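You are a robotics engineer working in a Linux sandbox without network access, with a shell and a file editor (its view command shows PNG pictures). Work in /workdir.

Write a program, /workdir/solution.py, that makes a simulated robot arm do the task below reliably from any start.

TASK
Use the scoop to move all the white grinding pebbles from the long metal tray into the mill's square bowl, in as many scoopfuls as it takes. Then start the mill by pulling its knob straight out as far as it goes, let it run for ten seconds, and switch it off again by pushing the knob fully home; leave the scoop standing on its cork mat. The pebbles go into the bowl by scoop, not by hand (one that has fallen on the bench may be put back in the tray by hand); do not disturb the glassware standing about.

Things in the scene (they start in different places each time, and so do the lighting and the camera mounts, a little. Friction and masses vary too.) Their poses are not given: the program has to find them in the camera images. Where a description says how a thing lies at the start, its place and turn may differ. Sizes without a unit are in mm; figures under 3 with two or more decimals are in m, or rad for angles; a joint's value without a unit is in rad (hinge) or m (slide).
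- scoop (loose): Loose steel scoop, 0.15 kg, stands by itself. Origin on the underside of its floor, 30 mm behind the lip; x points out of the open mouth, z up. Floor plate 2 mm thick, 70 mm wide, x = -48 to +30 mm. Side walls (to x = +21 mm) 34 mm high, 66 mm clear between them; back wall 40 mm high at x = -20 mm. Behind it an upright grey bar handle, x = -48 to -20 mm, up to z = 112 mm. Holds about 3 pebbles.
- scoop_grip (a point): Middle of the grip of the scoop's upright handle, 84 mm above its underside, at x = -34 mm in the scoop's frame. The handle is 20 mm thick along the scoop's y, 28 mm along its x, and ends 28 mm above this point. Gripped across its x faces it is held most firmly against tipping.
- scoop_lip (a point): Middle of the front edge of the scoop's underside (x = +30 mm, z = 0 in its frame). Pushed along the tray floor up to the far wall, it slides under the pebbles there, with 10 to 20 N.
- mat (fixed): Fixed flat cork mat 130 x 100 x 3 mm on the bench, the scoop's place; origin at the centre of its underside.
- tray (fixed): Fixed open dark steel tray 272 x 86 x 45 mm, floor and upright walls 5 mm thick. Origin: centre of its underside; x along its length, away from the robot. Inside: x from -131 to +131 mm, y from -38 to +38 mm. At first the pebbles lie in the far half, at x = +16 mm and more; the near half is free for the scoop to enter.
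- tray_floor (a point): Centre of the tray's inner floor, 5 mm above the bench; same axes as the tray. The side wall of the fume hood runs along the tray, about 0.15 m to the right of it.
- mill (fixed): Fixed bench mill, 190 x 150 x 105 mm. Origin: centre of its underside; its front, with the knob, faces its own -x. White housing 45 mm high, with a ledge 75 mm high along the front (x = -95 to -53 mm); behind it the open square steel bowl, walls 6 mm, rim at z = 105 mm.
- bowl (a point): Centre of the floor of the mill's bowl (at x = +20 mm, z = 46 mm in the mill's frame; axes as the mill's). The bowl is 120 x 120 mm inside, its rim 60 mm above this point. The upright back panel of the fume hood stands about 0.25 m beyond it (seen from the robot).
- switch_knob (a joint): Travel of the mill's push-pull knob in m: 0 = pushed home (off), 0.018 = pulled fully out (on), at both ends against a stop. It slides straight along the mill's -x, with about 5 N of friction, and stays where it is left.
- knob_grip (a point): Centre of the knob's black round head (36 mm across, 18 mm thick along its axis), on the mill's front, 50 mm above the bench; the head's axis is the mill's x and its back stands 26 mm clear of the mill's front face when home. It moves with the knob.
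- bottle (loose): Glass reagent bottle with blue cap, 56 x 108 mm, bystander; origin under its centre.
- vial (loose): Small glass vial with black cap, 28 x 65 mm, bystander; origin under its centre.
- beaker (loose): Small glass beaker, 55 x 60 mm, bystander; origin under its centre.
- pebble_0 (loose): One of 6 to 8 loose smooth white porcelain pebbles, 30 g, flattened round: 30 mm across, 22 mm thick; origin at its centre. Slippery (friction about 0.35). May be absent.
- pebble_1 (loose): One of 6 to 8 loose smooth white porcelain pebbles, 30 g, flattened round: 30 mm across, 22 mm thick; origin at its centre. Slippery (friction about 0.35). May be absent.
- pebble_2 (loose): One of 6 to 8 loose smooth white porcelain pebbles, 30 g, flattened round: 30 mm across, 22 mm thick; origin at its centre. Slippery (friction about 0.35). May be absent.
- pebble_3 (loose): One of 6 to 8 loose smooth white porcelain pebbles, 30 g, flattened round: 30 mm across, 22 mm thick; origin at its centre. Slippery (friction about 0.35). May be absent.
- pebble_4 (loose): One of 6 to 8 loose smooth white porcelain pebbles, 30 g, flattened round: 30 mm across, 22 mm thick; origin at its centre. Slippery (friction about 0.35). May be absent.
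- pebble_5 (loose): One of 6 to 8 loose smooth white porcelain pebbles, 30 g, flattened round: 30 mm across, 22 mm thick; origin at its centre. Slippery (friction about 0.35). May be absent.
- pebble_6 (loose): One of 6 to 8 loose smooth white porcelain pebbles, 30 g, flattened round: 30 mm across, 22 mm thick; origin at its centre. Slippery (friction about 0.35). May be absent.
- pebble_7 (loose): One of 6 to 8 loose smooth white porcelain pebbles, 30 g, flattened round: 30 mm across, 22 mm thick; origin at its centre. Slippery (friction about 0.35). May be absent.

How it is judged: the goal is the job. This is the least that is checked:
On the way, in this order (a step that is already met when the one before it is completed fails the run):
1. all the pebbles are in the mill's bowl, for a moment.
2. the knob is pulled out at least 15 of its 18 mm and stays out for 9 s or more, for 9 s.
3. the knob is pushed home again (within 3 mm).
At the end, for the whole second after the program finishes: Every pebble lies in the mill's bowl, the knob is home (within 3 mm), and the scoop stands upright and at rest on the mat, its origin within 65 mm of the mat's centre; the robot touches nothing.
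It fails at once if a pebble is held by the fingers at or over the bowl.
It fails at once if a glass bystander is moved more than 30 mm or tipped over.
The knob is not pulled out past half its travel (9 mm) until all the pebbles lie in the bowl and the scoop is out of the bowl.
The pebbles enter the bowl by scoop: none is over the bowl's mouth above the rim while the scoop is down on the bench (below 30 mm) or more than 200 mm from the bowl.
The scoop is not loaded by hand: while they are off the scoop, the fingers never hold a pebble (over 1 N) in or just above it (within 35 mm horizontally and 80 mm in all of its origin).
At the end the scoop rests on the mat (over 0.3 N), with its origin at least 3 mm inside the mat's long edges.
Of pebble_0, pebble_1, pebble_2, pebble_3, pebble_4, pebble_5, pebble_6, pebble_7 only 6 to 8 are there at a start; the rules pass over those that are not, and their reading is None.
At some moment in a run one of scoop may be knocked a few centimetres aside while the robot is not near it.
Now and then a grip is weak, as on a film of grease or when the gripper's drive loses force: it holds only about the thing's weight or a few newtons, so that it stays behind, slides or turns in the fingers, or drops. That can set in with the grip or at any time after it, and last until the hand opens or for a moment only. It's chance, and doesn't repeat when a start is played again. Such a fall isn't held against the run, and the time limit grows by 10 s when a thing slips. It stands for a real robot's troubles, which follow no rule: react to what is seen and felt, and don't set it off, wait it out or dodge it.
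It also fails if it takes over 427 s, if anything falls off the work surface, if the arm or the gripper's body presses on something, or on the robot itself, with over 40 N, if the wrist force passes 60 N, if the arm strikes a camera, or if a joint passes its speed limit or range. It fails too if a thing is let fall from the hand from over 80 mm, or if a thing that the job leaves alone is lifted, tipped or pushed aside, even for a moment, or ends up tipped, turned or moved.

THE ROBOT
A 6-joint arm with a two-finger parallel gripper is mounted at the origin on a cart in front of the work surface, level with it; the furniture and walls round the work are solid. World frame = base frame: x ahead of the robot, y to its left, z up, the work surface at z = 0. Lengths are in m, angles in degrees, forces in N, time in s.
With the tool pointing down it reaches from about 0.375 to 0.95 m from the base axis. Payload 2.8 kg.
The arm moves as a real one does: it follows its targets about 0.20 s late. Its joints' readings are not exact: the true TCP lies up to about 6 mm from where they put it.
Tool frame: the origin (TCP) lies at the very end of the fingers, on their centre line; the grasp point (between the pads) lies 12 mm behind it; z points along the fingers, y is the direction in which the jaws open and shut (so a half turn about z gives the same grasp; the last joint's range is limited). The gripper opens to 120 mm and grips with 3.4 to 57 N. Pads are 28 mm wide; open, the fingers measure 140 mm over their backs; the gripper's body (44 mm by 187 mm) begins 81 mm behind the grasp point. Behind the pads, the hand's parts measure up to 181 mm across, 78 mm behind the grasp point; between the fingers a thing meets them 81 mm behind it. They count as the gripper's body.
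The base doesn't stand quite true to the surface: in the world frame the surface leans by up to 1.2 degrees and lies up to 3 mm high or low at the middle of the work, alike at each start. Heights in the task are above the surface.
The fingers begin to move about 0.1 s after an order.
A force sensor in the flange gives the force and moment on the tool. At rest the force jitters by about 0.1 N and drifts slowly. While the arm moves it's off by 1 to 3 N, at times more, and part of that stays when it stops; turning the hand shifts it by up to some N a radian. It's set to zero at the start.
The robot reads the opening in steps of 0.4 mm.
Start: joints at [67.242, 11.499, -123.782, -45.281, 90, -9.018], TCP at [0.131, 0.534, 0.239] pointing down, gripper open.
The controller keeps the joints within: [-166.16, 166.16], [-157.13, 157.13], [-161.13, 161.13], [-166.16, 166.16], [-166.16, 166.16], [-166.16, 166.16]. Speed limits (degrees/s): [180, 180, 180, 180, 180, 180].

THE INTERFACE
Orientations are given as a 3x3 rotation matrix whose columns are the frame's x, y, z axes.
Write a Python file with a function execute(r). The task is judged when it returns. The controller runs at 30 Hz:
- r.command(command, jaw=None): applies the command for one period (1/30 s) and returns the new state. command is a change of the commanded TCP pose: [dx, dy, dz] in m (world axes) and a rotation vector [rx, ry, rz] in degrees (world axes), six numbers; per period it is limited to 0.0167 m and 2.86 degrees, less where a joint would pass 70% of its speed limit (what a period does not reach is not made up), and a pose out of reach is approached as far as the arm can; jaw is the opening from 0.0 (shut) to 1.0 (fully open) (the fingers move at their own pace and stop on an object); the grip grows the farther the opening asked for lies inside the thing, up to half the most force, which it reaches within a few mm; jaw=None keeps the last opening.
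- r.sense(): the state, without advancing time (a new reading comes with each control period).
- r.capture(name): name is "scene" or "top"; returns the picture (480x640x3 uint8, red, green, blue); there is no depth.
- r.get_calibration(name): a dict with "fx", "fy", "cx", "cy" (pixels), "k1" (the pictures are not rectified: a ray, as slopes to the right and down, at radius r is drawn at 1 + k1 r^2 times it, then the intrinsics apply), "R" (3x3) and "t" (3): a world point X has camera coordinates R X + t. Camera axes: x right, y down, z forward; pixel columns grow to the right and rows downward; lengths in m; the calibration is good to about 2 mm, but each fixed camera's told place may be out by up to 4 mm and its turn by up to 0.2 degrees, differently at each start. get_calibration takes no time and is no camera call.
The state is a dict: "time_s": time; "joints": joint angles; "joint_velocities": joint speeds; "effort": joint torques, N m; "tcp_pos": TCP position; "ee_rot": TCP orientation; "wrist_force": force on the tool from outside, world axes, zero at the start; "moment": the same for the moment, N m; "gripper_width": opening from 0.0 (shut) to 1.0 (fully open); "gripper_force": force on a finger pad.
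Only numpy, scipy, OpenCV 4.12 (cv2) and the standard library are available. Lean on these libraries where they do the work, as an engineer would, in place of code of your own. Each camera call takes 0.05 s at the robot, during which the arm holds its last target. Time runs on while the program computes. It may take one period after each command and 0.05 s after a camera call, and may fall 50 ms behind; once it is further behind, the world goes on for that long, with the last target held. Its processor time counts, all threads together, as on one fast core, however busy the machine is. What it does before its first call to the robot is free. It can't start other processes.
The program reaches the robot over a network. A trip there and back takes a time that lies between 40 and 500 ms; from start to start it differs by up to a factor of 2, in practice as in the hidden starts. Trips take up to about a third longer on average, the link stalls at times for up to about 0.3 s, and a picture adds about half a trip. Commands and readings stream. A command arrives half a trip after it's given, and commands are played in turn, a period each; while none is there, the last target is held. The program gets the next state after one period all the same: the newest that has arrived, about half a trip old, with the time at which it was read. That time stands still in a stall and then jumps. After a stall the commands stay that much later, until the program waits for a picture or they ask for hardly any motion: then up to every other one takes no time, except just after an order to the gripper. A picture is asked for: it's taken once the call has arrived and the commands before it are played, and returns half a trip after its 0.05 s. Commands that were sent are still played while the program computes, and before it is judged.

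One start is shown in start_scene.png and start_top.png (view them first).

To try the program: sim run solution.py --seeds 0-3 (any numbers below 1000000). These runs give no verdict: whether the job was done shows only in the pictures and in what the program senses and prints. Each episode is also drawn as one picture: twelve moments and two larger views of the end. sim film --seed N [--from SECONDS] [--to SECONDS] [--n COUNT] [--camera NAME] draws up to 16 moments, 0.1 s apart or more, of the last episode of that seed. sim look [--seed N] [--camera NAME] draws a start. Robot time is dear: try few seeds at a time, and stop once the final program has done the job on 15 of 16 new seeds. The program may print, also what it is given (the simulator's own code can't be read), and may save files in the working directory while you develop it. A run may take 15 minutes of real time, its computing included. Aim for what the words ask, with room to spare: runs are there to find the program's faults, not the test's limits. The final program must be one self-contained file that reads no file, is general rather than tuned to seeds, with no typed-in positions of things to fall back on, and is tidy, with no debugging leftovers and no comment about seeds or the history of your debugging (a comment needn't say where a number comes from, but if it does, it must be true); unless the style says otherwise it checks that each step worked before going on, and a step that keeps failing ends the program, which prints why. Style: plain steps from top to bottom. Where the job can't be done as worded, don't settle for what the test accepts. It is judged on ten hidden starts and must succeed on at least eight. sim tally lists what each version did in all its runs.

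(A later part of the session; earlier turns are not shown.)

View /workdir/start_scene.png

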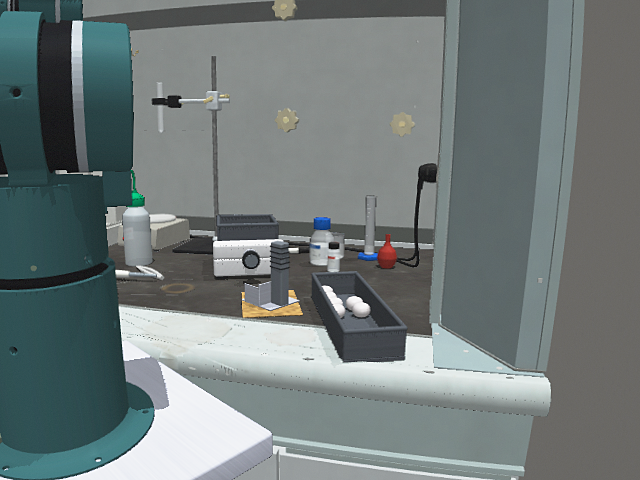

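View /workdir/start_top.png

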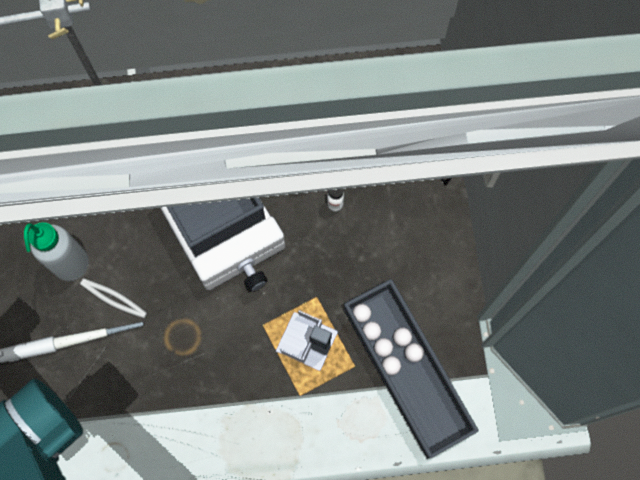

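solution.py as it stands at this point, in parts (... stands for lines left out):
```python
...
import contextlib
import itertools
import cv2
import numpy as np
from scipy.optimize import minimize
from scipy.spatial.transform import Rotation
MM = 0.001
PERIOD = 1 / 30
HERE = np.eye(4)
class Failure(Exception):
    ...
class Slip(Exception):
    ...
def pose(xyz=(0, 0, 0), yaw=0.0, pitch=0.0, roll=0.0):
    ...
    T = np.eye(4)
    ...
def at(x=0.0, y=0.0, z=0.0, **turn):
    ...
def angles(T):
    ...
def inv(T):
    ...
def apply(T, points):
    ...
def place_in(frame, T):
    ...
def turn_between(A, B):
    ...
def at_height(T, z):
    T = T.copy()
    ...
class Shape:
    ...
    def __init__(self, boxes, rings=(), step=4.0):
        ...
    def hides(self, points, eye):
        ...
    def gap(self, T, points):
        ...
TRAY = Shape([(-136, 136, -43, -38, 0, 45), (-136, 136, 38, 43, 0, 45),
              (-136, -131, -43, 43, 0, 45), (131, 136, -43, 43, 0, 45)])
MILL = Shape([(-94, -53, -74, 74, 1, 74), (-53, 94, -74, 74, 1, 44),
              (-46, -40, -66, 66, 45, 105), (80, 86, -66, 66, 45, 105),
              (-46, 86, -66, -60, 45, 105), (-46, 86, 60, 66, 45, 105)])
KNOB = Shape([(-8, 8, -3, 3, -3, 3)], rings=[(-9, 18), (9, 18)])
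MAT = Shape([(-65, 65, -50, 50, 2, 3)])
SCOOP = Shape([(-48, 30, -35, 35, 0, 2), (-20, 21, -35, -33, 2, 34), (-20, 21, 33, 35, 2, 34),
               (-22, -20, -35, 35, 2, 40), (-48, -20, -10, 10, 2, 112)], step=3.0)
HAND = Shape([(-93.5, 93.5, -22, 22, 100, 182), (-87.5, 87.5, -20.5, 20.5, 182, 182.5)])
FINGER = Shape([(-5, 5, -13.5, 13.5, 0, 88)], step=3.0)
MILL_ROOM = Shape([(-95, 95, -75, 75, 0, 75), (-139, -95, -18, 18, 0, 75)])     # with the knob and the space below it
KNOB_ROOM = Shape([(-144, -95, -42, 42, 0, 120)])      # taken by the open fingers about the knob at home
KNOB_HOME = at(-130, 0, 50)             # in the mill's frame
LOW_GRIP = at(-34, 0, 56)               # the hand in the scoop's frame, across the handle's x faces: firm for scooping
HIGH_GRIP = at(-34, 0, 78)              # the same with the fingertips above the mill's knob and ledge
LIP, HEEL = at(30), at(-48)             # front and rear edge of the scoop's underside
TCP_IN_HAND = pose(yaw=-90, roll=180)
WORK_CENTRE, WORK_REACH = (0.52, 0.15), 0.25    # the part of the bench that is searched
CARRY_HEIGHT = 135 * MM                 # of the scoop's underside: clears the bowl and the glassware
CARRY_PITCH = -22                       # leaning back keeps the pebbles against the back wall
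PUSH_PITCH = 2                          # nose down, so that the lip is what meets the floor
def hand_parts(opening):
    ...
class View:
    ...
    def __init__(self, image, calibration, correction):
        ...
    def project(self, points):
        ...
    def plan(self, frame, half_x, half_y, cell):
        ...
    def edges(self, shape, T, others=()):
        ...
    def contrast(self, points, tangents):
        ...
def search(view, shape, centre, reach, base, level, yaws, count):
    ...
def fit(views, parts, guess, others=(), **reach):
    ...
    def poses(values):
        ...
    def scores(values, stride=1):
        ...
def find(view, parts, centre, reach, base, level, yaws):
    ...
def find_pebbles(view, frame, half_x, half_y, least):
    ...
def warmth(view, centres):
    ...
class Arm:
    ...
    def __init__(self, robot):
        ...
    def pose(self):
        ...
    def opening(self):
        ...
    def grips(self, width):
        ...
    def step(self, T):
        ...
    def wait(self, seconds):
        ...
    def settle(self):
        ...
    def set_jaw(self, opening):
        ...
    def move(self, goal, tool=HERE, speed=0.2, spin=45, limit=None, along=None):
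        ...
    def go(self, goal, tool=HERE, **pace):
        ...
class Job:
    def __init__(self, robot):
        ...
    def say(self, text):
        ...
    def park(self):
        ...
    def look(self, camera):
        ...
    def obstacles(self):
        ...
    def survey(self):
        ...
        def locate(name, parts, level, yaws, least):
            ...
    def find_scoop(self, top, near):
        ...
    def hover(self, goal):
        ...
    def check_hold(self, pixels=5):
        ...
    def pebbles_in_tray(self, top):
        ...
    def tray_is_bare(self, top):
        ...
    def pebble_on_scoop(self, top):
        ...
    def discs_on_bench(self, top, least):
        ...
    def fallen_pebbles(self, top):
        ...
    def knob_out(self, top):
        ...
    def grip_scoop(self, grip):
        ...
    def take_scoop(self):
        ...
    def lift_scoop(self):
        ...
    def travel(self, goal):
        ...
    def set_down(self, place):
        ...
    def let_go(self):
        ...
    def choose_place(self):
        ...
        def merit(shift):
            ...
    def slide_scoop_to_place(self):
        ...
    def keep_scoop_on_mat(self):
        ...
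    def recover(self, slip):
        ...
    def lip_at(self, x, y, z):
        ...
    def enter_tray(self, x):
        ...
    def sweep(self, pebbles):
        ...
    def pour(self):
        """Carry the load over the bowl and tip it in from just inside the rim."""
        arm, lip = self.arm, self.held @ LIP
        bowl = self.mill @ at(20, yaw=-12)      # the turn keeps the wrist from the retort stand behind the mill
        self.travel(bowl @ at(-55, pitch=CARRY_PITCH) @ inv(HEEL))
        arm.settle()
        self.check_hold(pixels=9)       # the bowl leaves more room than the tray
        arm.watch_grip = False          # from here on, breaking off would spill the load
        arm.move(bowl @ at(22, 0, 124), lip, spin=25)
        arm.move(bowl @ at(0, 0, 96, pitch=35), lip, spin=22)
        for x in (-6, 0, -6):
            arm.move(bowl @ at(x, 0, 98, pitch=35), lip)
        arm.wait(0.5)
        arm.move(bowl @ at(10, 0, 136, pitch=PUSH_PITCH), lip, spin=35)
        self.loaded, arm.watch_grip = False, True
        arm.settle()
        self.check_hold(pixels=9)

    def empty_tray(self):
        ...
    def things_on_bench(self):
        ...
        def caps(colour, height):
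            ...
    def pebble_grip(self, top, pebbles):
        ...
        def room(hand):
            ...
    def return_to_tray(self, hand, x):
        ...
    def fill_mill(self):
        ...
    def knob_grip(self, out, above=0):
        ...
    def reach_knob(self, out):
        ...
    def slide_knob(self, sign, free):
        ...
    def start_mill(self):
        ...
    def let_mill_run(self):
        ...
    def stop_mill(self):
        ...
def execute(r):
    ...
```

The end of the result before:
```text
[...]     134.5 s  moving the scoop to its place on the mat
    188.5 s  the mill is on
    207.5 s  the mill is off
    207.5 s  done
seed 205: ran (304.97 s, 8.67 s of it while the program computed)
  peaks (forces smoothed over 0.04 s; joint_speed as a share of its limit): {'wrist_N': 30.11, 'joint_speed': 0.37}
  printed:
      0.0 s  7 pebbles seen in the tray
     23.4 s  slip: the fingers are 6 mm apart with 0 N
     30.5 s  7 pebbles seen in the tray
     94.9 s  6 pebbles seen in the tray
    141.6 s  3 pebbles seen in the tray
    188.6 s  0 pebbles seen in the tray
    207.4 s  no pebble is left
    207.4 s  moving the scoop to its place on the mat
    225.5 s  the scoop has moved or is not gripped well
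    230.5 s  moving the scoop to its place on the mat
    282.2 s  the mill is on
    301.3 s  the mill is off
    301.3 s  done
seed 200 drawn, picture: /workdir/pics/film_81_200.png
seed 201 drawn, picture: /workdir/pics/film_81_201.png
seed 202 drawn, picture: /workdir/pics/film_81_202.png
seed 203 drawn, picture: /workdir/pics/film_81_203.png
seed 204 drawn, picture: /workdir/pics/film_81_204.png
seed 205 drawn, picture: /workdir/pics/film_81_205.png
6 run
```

```bash
cd /workdir && cat > ends.py <<'EOF'
import sys,glob,cv2,numpy as np,os
o=[]
for s in sys.argv[1:]:
    f=max(glob.glob(f'pics/film_*_{s}.png'),key=os.path.getmtime); im=cv2.imread(f)[675:,:600].copy()
    cv2.putText(im,s,(500,30),0,1,(0,255,255),2);o.append(im)
while len(o)%3:o.append(o[0]*0)
cv2.imwrite('a.png',np.vstack([np.hstack(o[i:i+3]) for i in range(0,len(o),3)]))
EOF
python3 ends.py 200 201 202 203 204 205; sim film --seed 205 --from 19 --to 27 --n 12 --camera scene; sim tally | tail -3
```

View /workdir/a.png

```text
picture: /workdir/pics/part_5_205.png
version 17, x.py: 5 runs, on seeds 103,106-109; peak wrist force 36 N, highest fall 55 mm, largest shift of a thing to be left alone 0 mm
version 18, x.py: 2 runs, on seeds 106-107; peak wrist force 27 N, highest fall 64 mm, largest shift of a thing to be left alone 0 mm
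version 19, solution.py as it stands: 6 runs, on seeds 200-205; peak wrist force 32 N, highest fall 60 mm, largest shift of a thing to be left alone 0 mm
```

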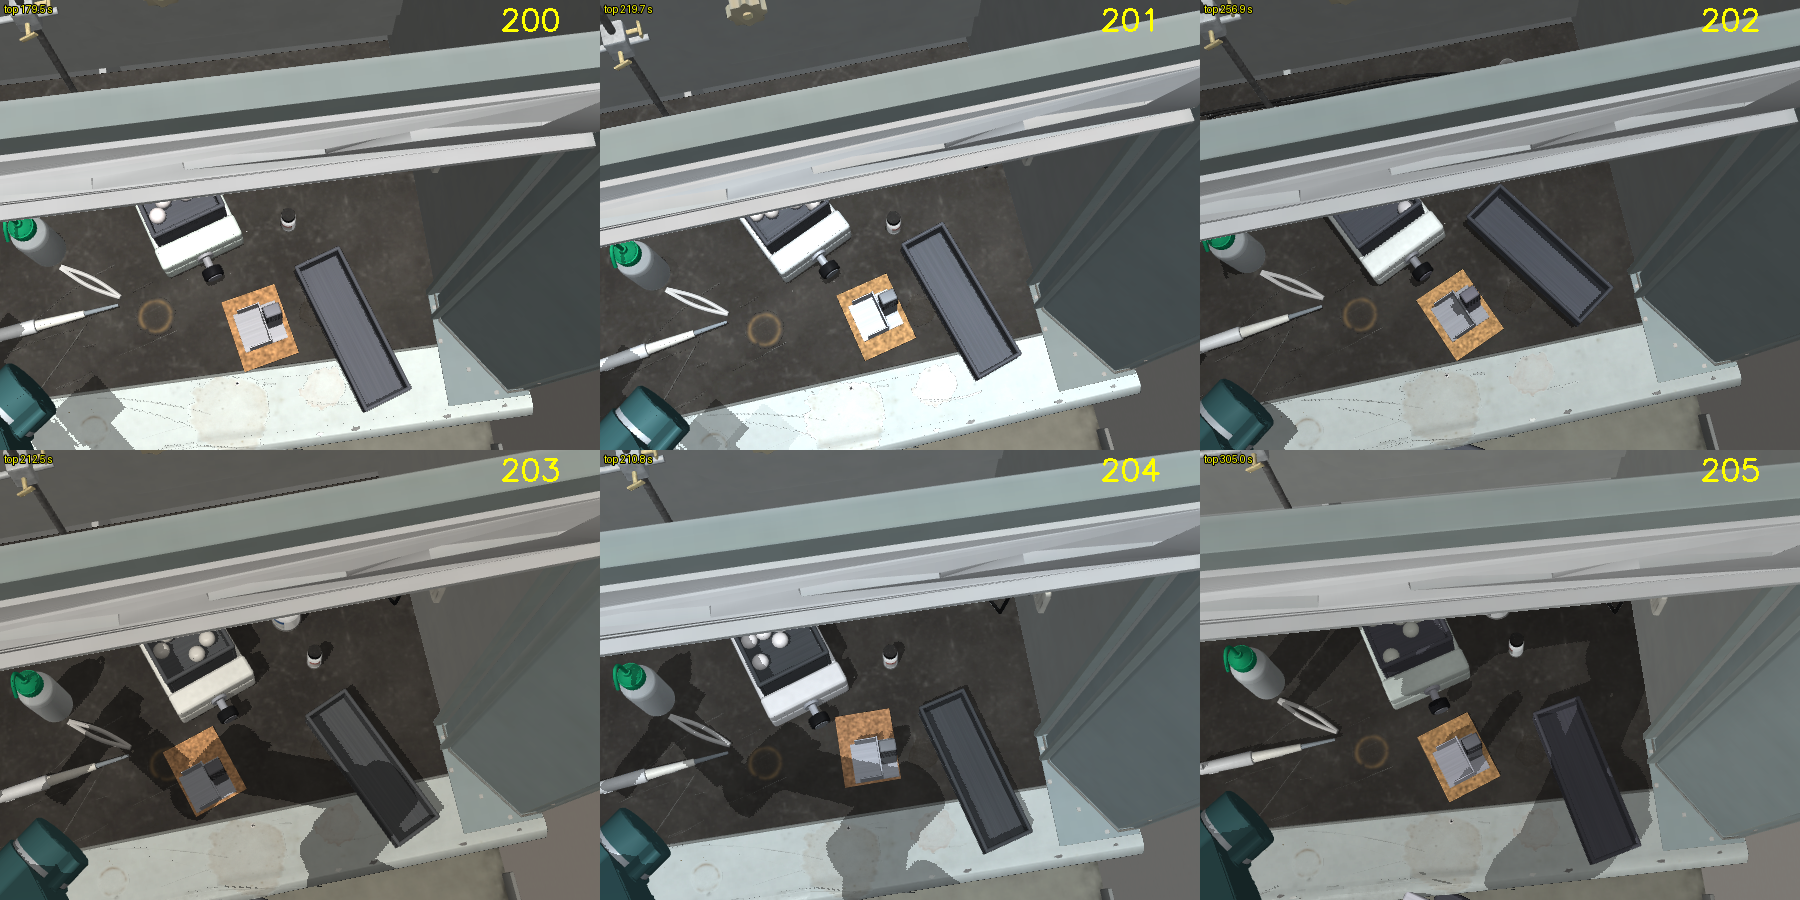

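View /workdir/pics/part_5_205.png

```bash
cd /workdir && sim film --seed 203 --from 60 --to 68 --n 16 --camera scene
```

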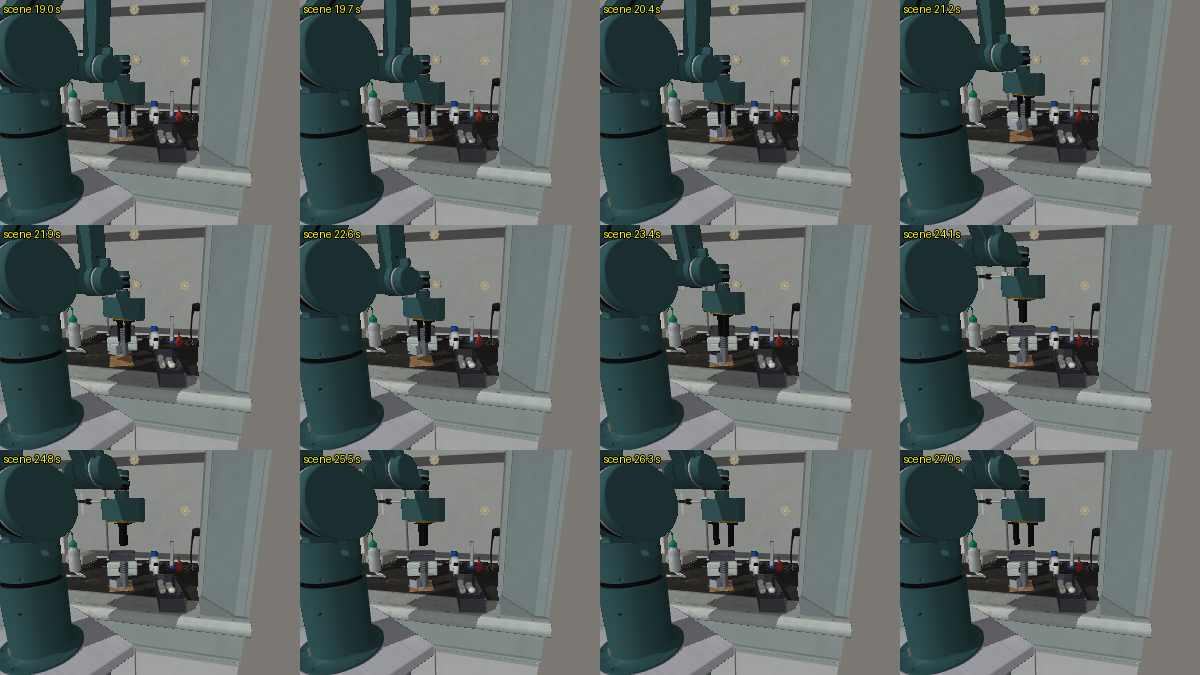

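```text
picture: /workdir/pics/part_6_203.png
```

```bash
cd /workdir && sed -i 's/bowl @ at(22, 0, 124), lip, spin=25/bowl @ at(32, 0, 114), lip, spin=25/' solution.py && grep -n "32, 0, 114" solution.py && awk 'length>120' solution.py; sim run solution.py --seeds 300-305; python3 ends.py 300 301 302 303 304 305; sim tally | tail -1
```

View /workdir/a.png

```text
678:        arm.move(bowl @ at(32, 0, 114), lip, spin=25)
seed 300: ran (179.43 s, 6.03 s of it while the program computed)
  peaks (forces smoothed over 0.04 s; joint_speed as a share of its limit): {'wrist_N': 25.6, 'joint_speed': 0.39}
  printed:
      0.0 s  6 pebbles seen in the tray
     72.1 s  2 pebbles seen in the tray
    118.4 s  0 pebbles seen in the tray
    135.9 s  no pebble is left
    157.6 s  the mill is on
    176.3 s  the mill is off
    176.3 s  done
seed 301: ran (186.85 s, 6.03 s of it while the program computed)
  peaks (forces smoothed over 0.04 s; joint_speed as a share of its limit): {'wrist_N': 29.15, 'joint_speed': 0.39}
  printed:
      0.0 s  6 pebbles seen in the tray
     76.5 s  2 pebbles seen in the tray
    123.8 s  0 pebbles seen in the tray
    142.2 s  no pebble is left
    164.7 s  the mill is on
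    183.3 s  the mill is off
    183.3 s  done
seed 302: ran (178.02 s, 5.99 s of it while the program computed)
  peaks (forces smoothed over 0.04 s; joint_speed as a share of its limit): {'wrist_N': 24.45, 'joint_speed': 0.39}
  printed:
      0.0 s  8 pebbles seen in the tray
     69.7 s  4 pebbles seen in the tray
    115.9 s  0 pebbles seen in the tray
    133.6 s  no pebble is left
    155.7 s  the mill is on
    174.7 s  the mill is off
    174.7 s  done
seed 303: ran (205.57 s, 6.45 s of it while the program computed)
  peaks (forces smoothed over 0.04 s; joint_speed as a share of its limit): {'wrist_N': 26.16, 'joint_speed': 0.38}
  printed:
      0.0 s  7 pebbles seen in the tray
     68.9 s  4 pebbles seen in the tray
    114.1 s  0 pebbles seen in the tray
    131.7 s  no pebble is left
    131.7 s  moving the scoop to its place on the mat
    184.0 s  the mill is on
    202.6 s  the mill is off
    202.6 s  done
seed 304: ran (180.82 s, 5.87 s of it while the program computed)
  peaks (forces smoothed over 0.04 s; joint_speed as a share of its limit): {'wrist_N': 27.69, 'joint_speed': 0.35}
  printed:
      0.0 s  7 pebbles seen in the tray
     73.2 s  4 pebbles seen in the tray
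    118.3 s  0 pebbles seen in the tray
    136.2 s  no pebble is left
    158.8 s  the mill is on
    177.3 s  the mill is off
    177.3 s  done
seed 305: ran (207.75 s, 6.47 s of it while the program computed)
  peaks (forces smoothed over 0.04 s; joint_speed as a share of its limit): {'wrist_N': 23.03, 'joint_speed': 0.38}
  printed:
      0.0 s  8 pebbles seen in the tray
     69.5 s  4 pebbles seen in the tray
    116.2 s  0 pebbles seen in the tray
    133.9 s  no pebble is left
    133.9 s  moving the scoop to its place on the mat
    185.7 s  the mill is on
    204.5 s  the mill is off
    204.5 s  done
seed 300 drawn, picture: /workdir/pics/film_87_300.png
seed 301 drawn, picture: /workdir/pics/film_87_301.png
seed 302 drawn, picture: /workdir/pics/film_87_302.png
seed 303 drawn, picture: /workdir/pics/film_87_303.png
seed 304 drawn, picture: /workdir/pics/film_87_304.png
seed 305 drawn, picture: /workdir/pics/film_87_305.png
6 run
version 20, solution.py as it stands: 6 runs, on seeds 300-305; peak wrist force 29 N, highest fall 50 mm, largest shift of a thing to be left alone 0 mm
```

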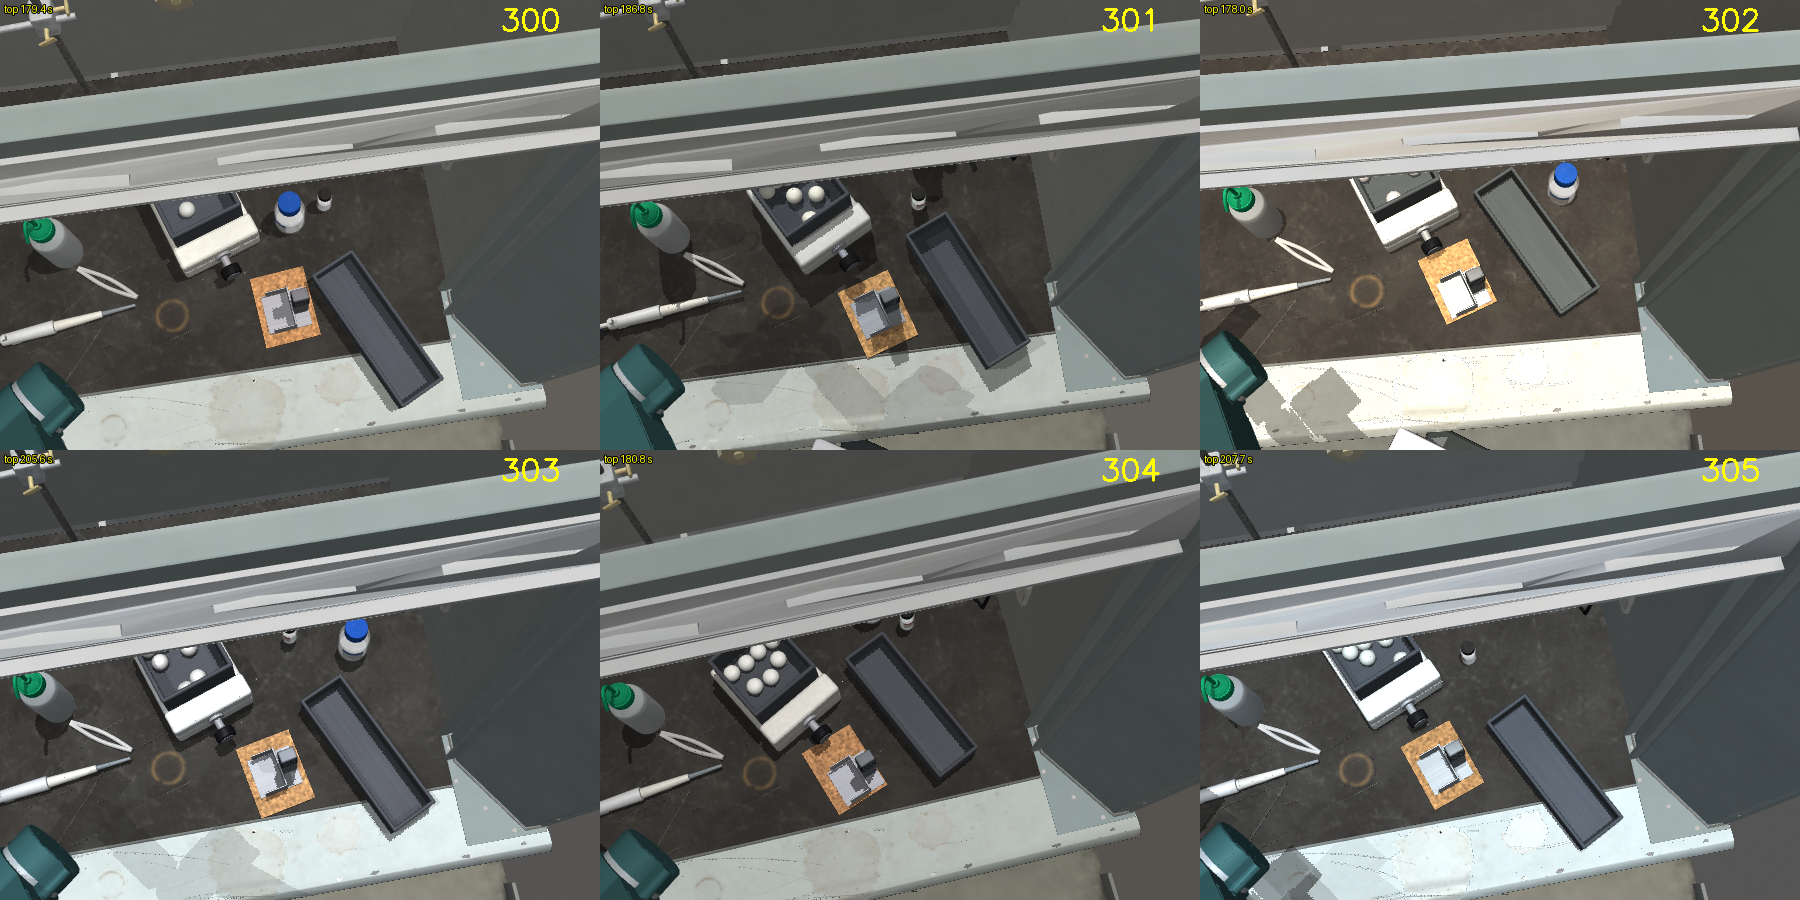

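```bash
cd /workdir && sim run solution.py --seeds 306-310; python3 ends.py 306 307 308 309 310; sim film --seed 300 --from 152 --to 171 --n 16 --camera top
```

View /workdir/a.png

```bash
cd /workdir && python3 - <<'EOF'
import pickle,numpy as np
for k in ('69b66d','cba556','dbafc5','ec20e4','e59d13'):
    S,P=pickle.load(open(f'd/r{k}.pkl','rb'))
    g=[(s['time_s'],s['tcp_pos']) for c,j,s in S if abs(s['gripper_width']*120-36)<3 and s['gripper_force']>15]
    t=np.array([a for a,_ in g]);p=np.array([b for _,b in g])
    if not len(t): continue
    cut=np.flatnonzero(np.diff(t)>1)+1
    seg=list(zip(np.split(t,cut),np.split(p,cut)))[-2:]
    (t1,p1),(t2,p2)=seg
    d1=np.linalg.norm((p1-p1[0])[:,:2],axis=1)*1e3; d2=np.linalg.norm((p2-p2[0])[:,:2],axis=1)*1e3
    print(k,'travel %.1f %.1f'%(d1.max(),d2.max()),'at stop for %.1f'%(t2[np.argmax(d2>1)]-t1[np.argmax(d1>18)]),'past 15 for %.1f'%(t2[np.argmax(d2>3)]-t1[np.argmax(d1>16)]))
EOF
```

```text
seed 306: ran (173.96 s, 6.08 s of it while the program computed)
  peaks (forces smoothed over 0.04 s; joint_speed as a share of its limit): {'wrist_N': 24.55, 'joint_speed': 0.39}
  printed:
      0.0 s  8 pebbles seen in the tray
     69.2 s  4 pebbles seen in the tray
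    113.0 s  0 pebbles seen in the tray
    130.4 s  no pebble is left
    152.3 s  the mill is on
    170.9 s  the mill is off
    170.9 s  done
seed 307: ran (174.97 s, 5.9 s of it while the program computed)
  peaks (forces smoothed over 0.04 s; joint_speed as a share of its limit): {'wrist_N': 34.27, 'joint_speed': 0.32}
  printed:
      0.0 s  8 pebbles seen in the tray
     68.7 s  4 pebbles seen in the tray
    112.5 s  0 pebbles seen in the tray
    130.2 s  no pebble is left
    153.0 s  the mill is on
    171.8 s  the mill is off
    171.8 s  done
seed 308: ran (207.96 s, 6.48 s of it while the program computed)
  peaks (forces smoothed over 0.04 s; joint_speed as a share of its limit): {'wrist_N': 28.75, 'joint_speed': 0.38}
  printed:
      0.0 s  7 pebbles seen in the tray
     69.7 s  4 pebbles seen in the tray
    114.1 s  0 pebbles seen in the tray
    131.8 s  no pebble is left
    131.8 s  moving the scoop to its place on the mat
    185.9 s  the mill is on
    204.7 s  the mill is off
    204.7 s  done
seed 309: ran (254.57 s, 7.08 s of it while the program computed)
  peaks (forces smoothed over 0.04 s; joint_speed as a share of its limit): {'wrist_N': 26.16, 'joint_speed': 0.37}
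  printed:
      0.0 s  5 pebbles seen in the tray
     70.6 s  1 pebbles seen in the tray
    115.3 s  0 pebbles seen in the tray
    161.6 s  0 pebbles seen in the tray
    179.4 s  no pebble is left
    179.4 s  moving the scoop to its place on the mat
    232.5 s  the mill is on
    251.3 s  the mill is off
    251.3 s  done
seed 310: ran (203.84 s, 6.63 s of it while the program computed)
  peaks (forces smoothed over 0.04 s; joint_speed as a share of its limit): {'wrist_N': 29.98, 'joint_speed': 0.38}
  printed:
      0.0 s  8 pebbles seen in the tray
     21.4 s  the scoop has moved or is not gripped well
     93.3 s  4 pebbles seen in the tray
    140.1 s  0 pebbles seen in the tray
    158.2 s  no pebble is left
    181.2 s  the mill is on
    200.2 s  the mill is off
    200.2 s  done
seed 306 drawn, picture: /workdir/pics/film_92_306.png
seed 307 drawn, picture: /workdir/pics/film_92_307.png
seed 308 drawn, picture: /workdir/pics/film_92_308.png
seed 309 drawn, picture: /workdir/pics/film_92_309.png
seed 310 drawn, picture: /workdir/pics/film_92_310.png
5 run
picture: /workdir/pics/part_7_300.png
```

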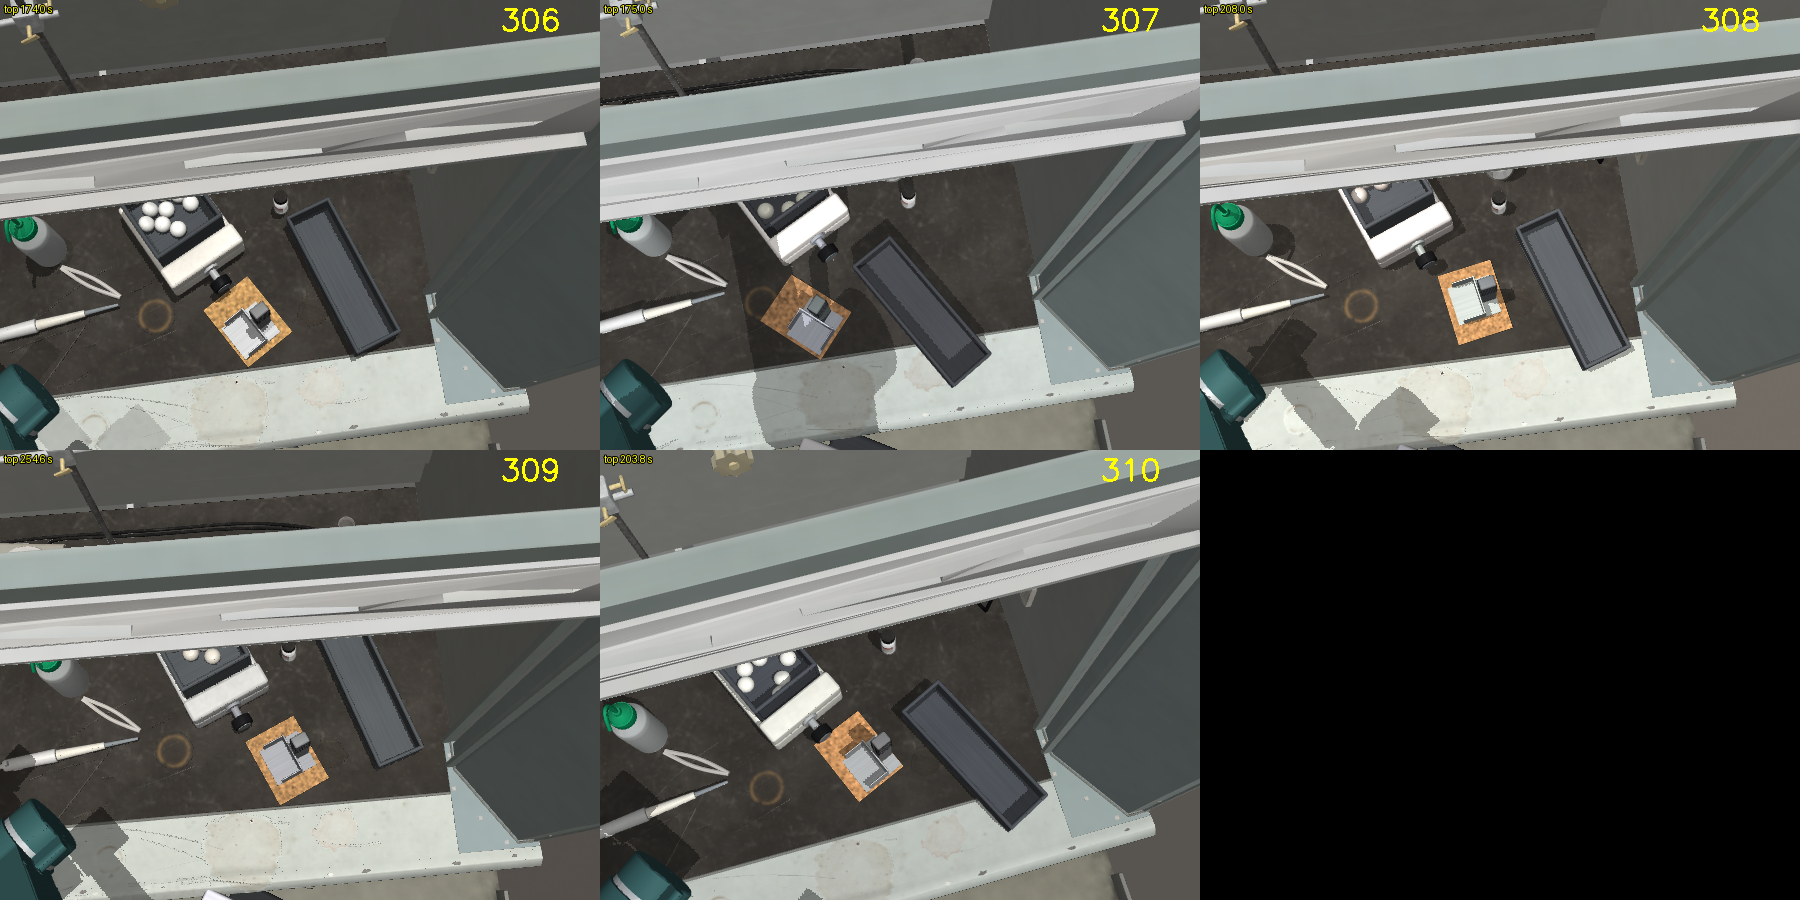

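```text
69b66d travel 17.9 18.1 at stop for 16.1 past 15 for 11.2
cba556 travel 17.9 17.9 at stop for 16.3 past 15 for 11.3
dbafc5 travel 17.9 18.1 at stop for 16.2 past 15 for 11.2
ec20e4 travel 17.9 18.1 at stop for 16.6 past 15 for 11.3
e59d13 travel 18.0 18.0 at stop for 16.2 past 15 for 11.1
```

```bash
cd /workdir && sim run solution.py --seeds 311-315; python3 ends.py 311 312 313 314 315; sim tally | tail -1; sim film --seed 309 --from 95 --to 155 --n 16 --camera top
```

View /workdir/a.png

View /workdir/pics/film_92_309.png

```text
seed 311: ran (217.33 s, 6.44 s of it while the program computed)
  peaks (forces smoothed over 0.04 s; joint_speed as a share of its limit): {'wrist_N': 26.98, 'joint_speed': 0.37}
  printed:
      0.0 s  6 pebbles seen in the tray
     75.1 s  2 pebbles seen in the tray
    122.3 s  0 pebbles seen in the tray
    140.4 s  no pebble is left
    140.4 s  moving the scoop to its place on the mat
    195.1 s  the mill is on
    213.8 s  the mill is off
    213.8 s  done
seed 312: ran (208.17 s, 6.53 s of it while the program computed)
  peaks (forces smoothed over 0.04 s; joint_speed as a share of its limit): {'wrist_N': 30.79, 'joint_speed': 0.38}
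  printed:
      0.0 s  7 pebbles seen in the tray
     69.2 s  4 pebbles seen in the tray
    116.2 s  0 pebbles seen in the tray
    134.1 s  no pebble is left
    134.1 s  moving the scoop to its place on the mat
    186.3 s  the mill is on
    205.0 s  the mill is off
    205.0 s  done
seed 313: ran (204.5 s, 6.56 s of it while the program computed)
  peaks (forces smoothed over 0.04 s; joint_speed as a share of its limit): {'wrist_N': 27.73, 'joint_speed': 0.38}
  printed:
      0.0 s  8 pebbles seen in the tray
     69.1 s  4 pebbles seen in the tray
    115.8 s  0 pebbles seen in the tray
    132.9 s  no pebble is left
    132.9 s  moving the scoop to its place on the mat
    183.1 s  the mill is on
    201.5 s  the mill is off
    201.5 s  done
seed 314: ran (233.51 s, 7.23 s of it while the program computed)
  peaks (forces smoothed over 0.04 s; joint_speed as a share of its limit): {'wrist_N': 27.84, 'joint_speed': 0.36}
  printed:
      0.0 s  7 pebbles seen in the tray
     70.9 s  4 pebbles seen in the tray
    118.2 s  0 pebbles seen in the tray
    136.6 s  no pebble is left
    136.6 s  moving the scoop to its place on the mat
    154.5 s  the scoop has moved or is not gripped well
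    159.3 s  moving the scoop to its place on the mat
    210.7 s  the mill is on
    229.9 s  the mill is off
    229.9 s  done
seed 315: ran (217.71 s, 6.86 s of it while the program computed)
  peaks (forces smoothed over 0.04 s; joint_speed as a share of its limit): {'wrist_N': 28.39, 'joint_speed': 0.36}
  printed:
      0.0 s  8 pebbles seen in the tray
     31.8 s  the scoop met the tray's rim
     76.3 s  4 pebbles seen in the tray
    120.7 s  0 pebbles seen in the tray
    138.7 s  no pebble is left
    138.7 s  moving the scoop to its place on the mat
    195.3 s  the mill is on
    214.3 s  the mill is off
    214.3 s  done
seed 311 drawn, picture: /workdir/pics/film_97_311.png
seed 312 drawn, picture: /workdir/pics/film_97_312.png
seed 313 drawn, picture: /workdir/pics/film_97_313.png
seed 314 drawn, picture: /workdir/pics/film_97_314.png
seed 315 drawn, picture: /workdir/pics/film_97_315.png
5 run
version 20, solution.py as it stands: 16 runs, on seeds 300-315; peak wrist force 34 N, highest fall 51 mm, largest shift of a thing to be left alone 0 mm
picture: /workdir/pics/part_8_309.png
```

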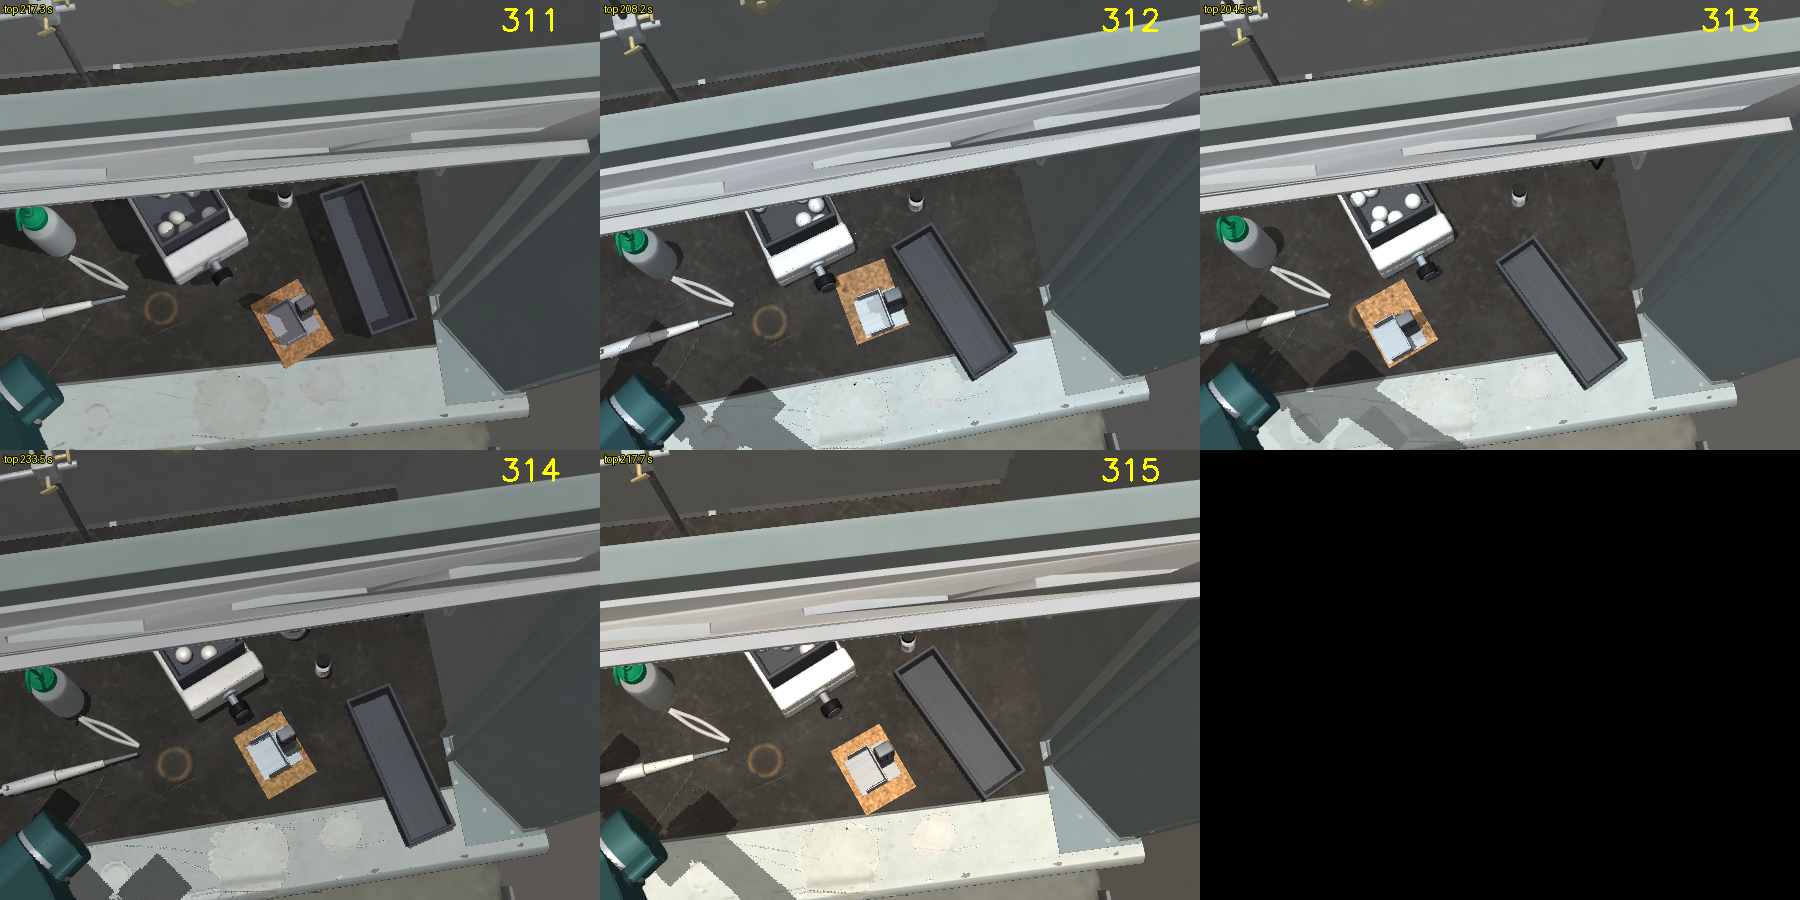

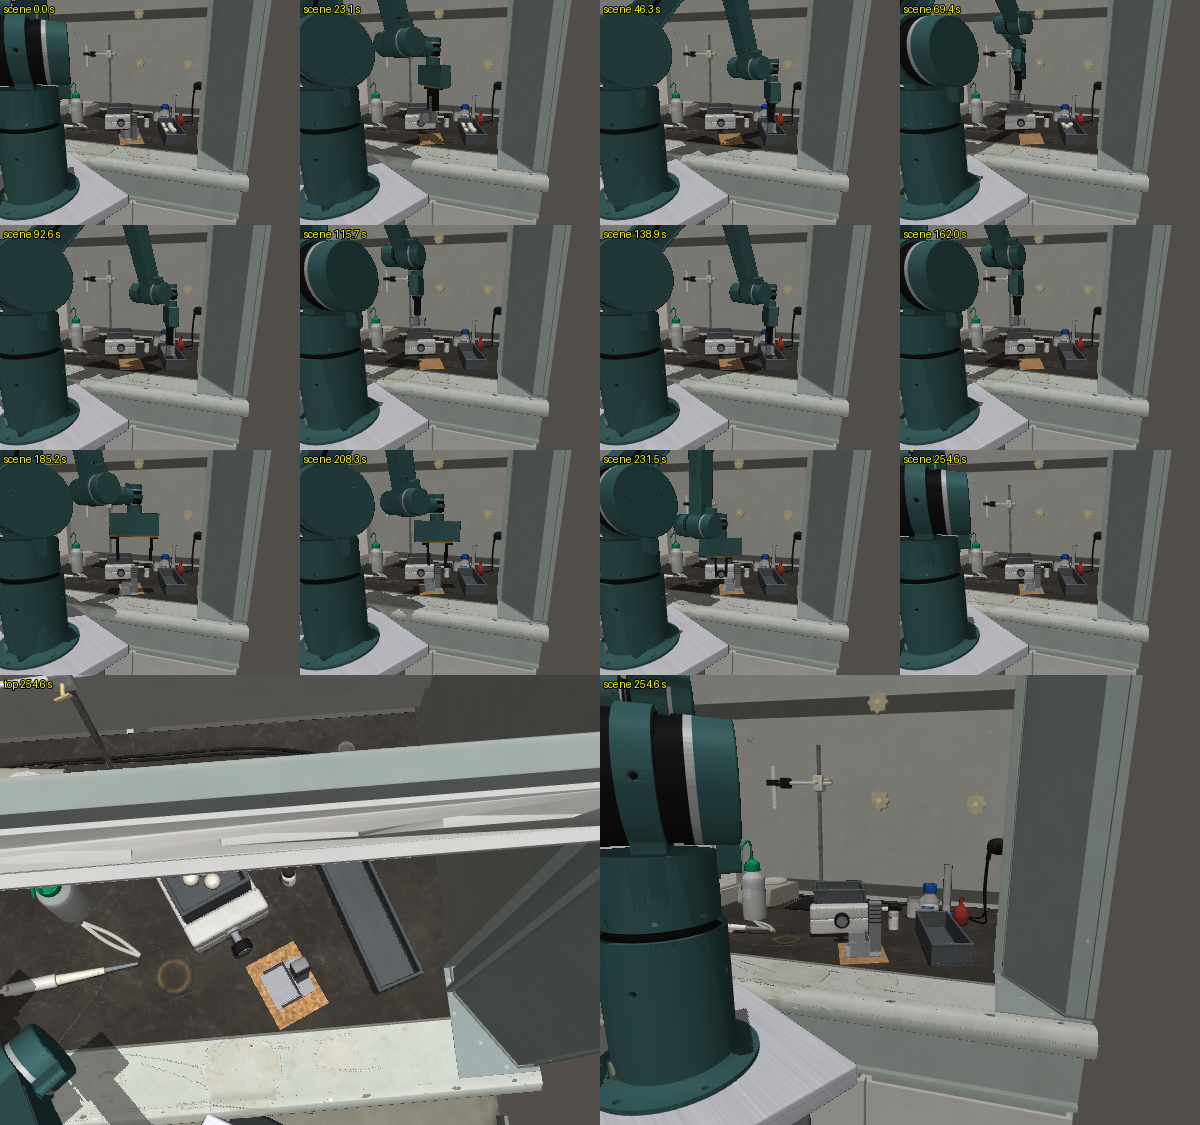

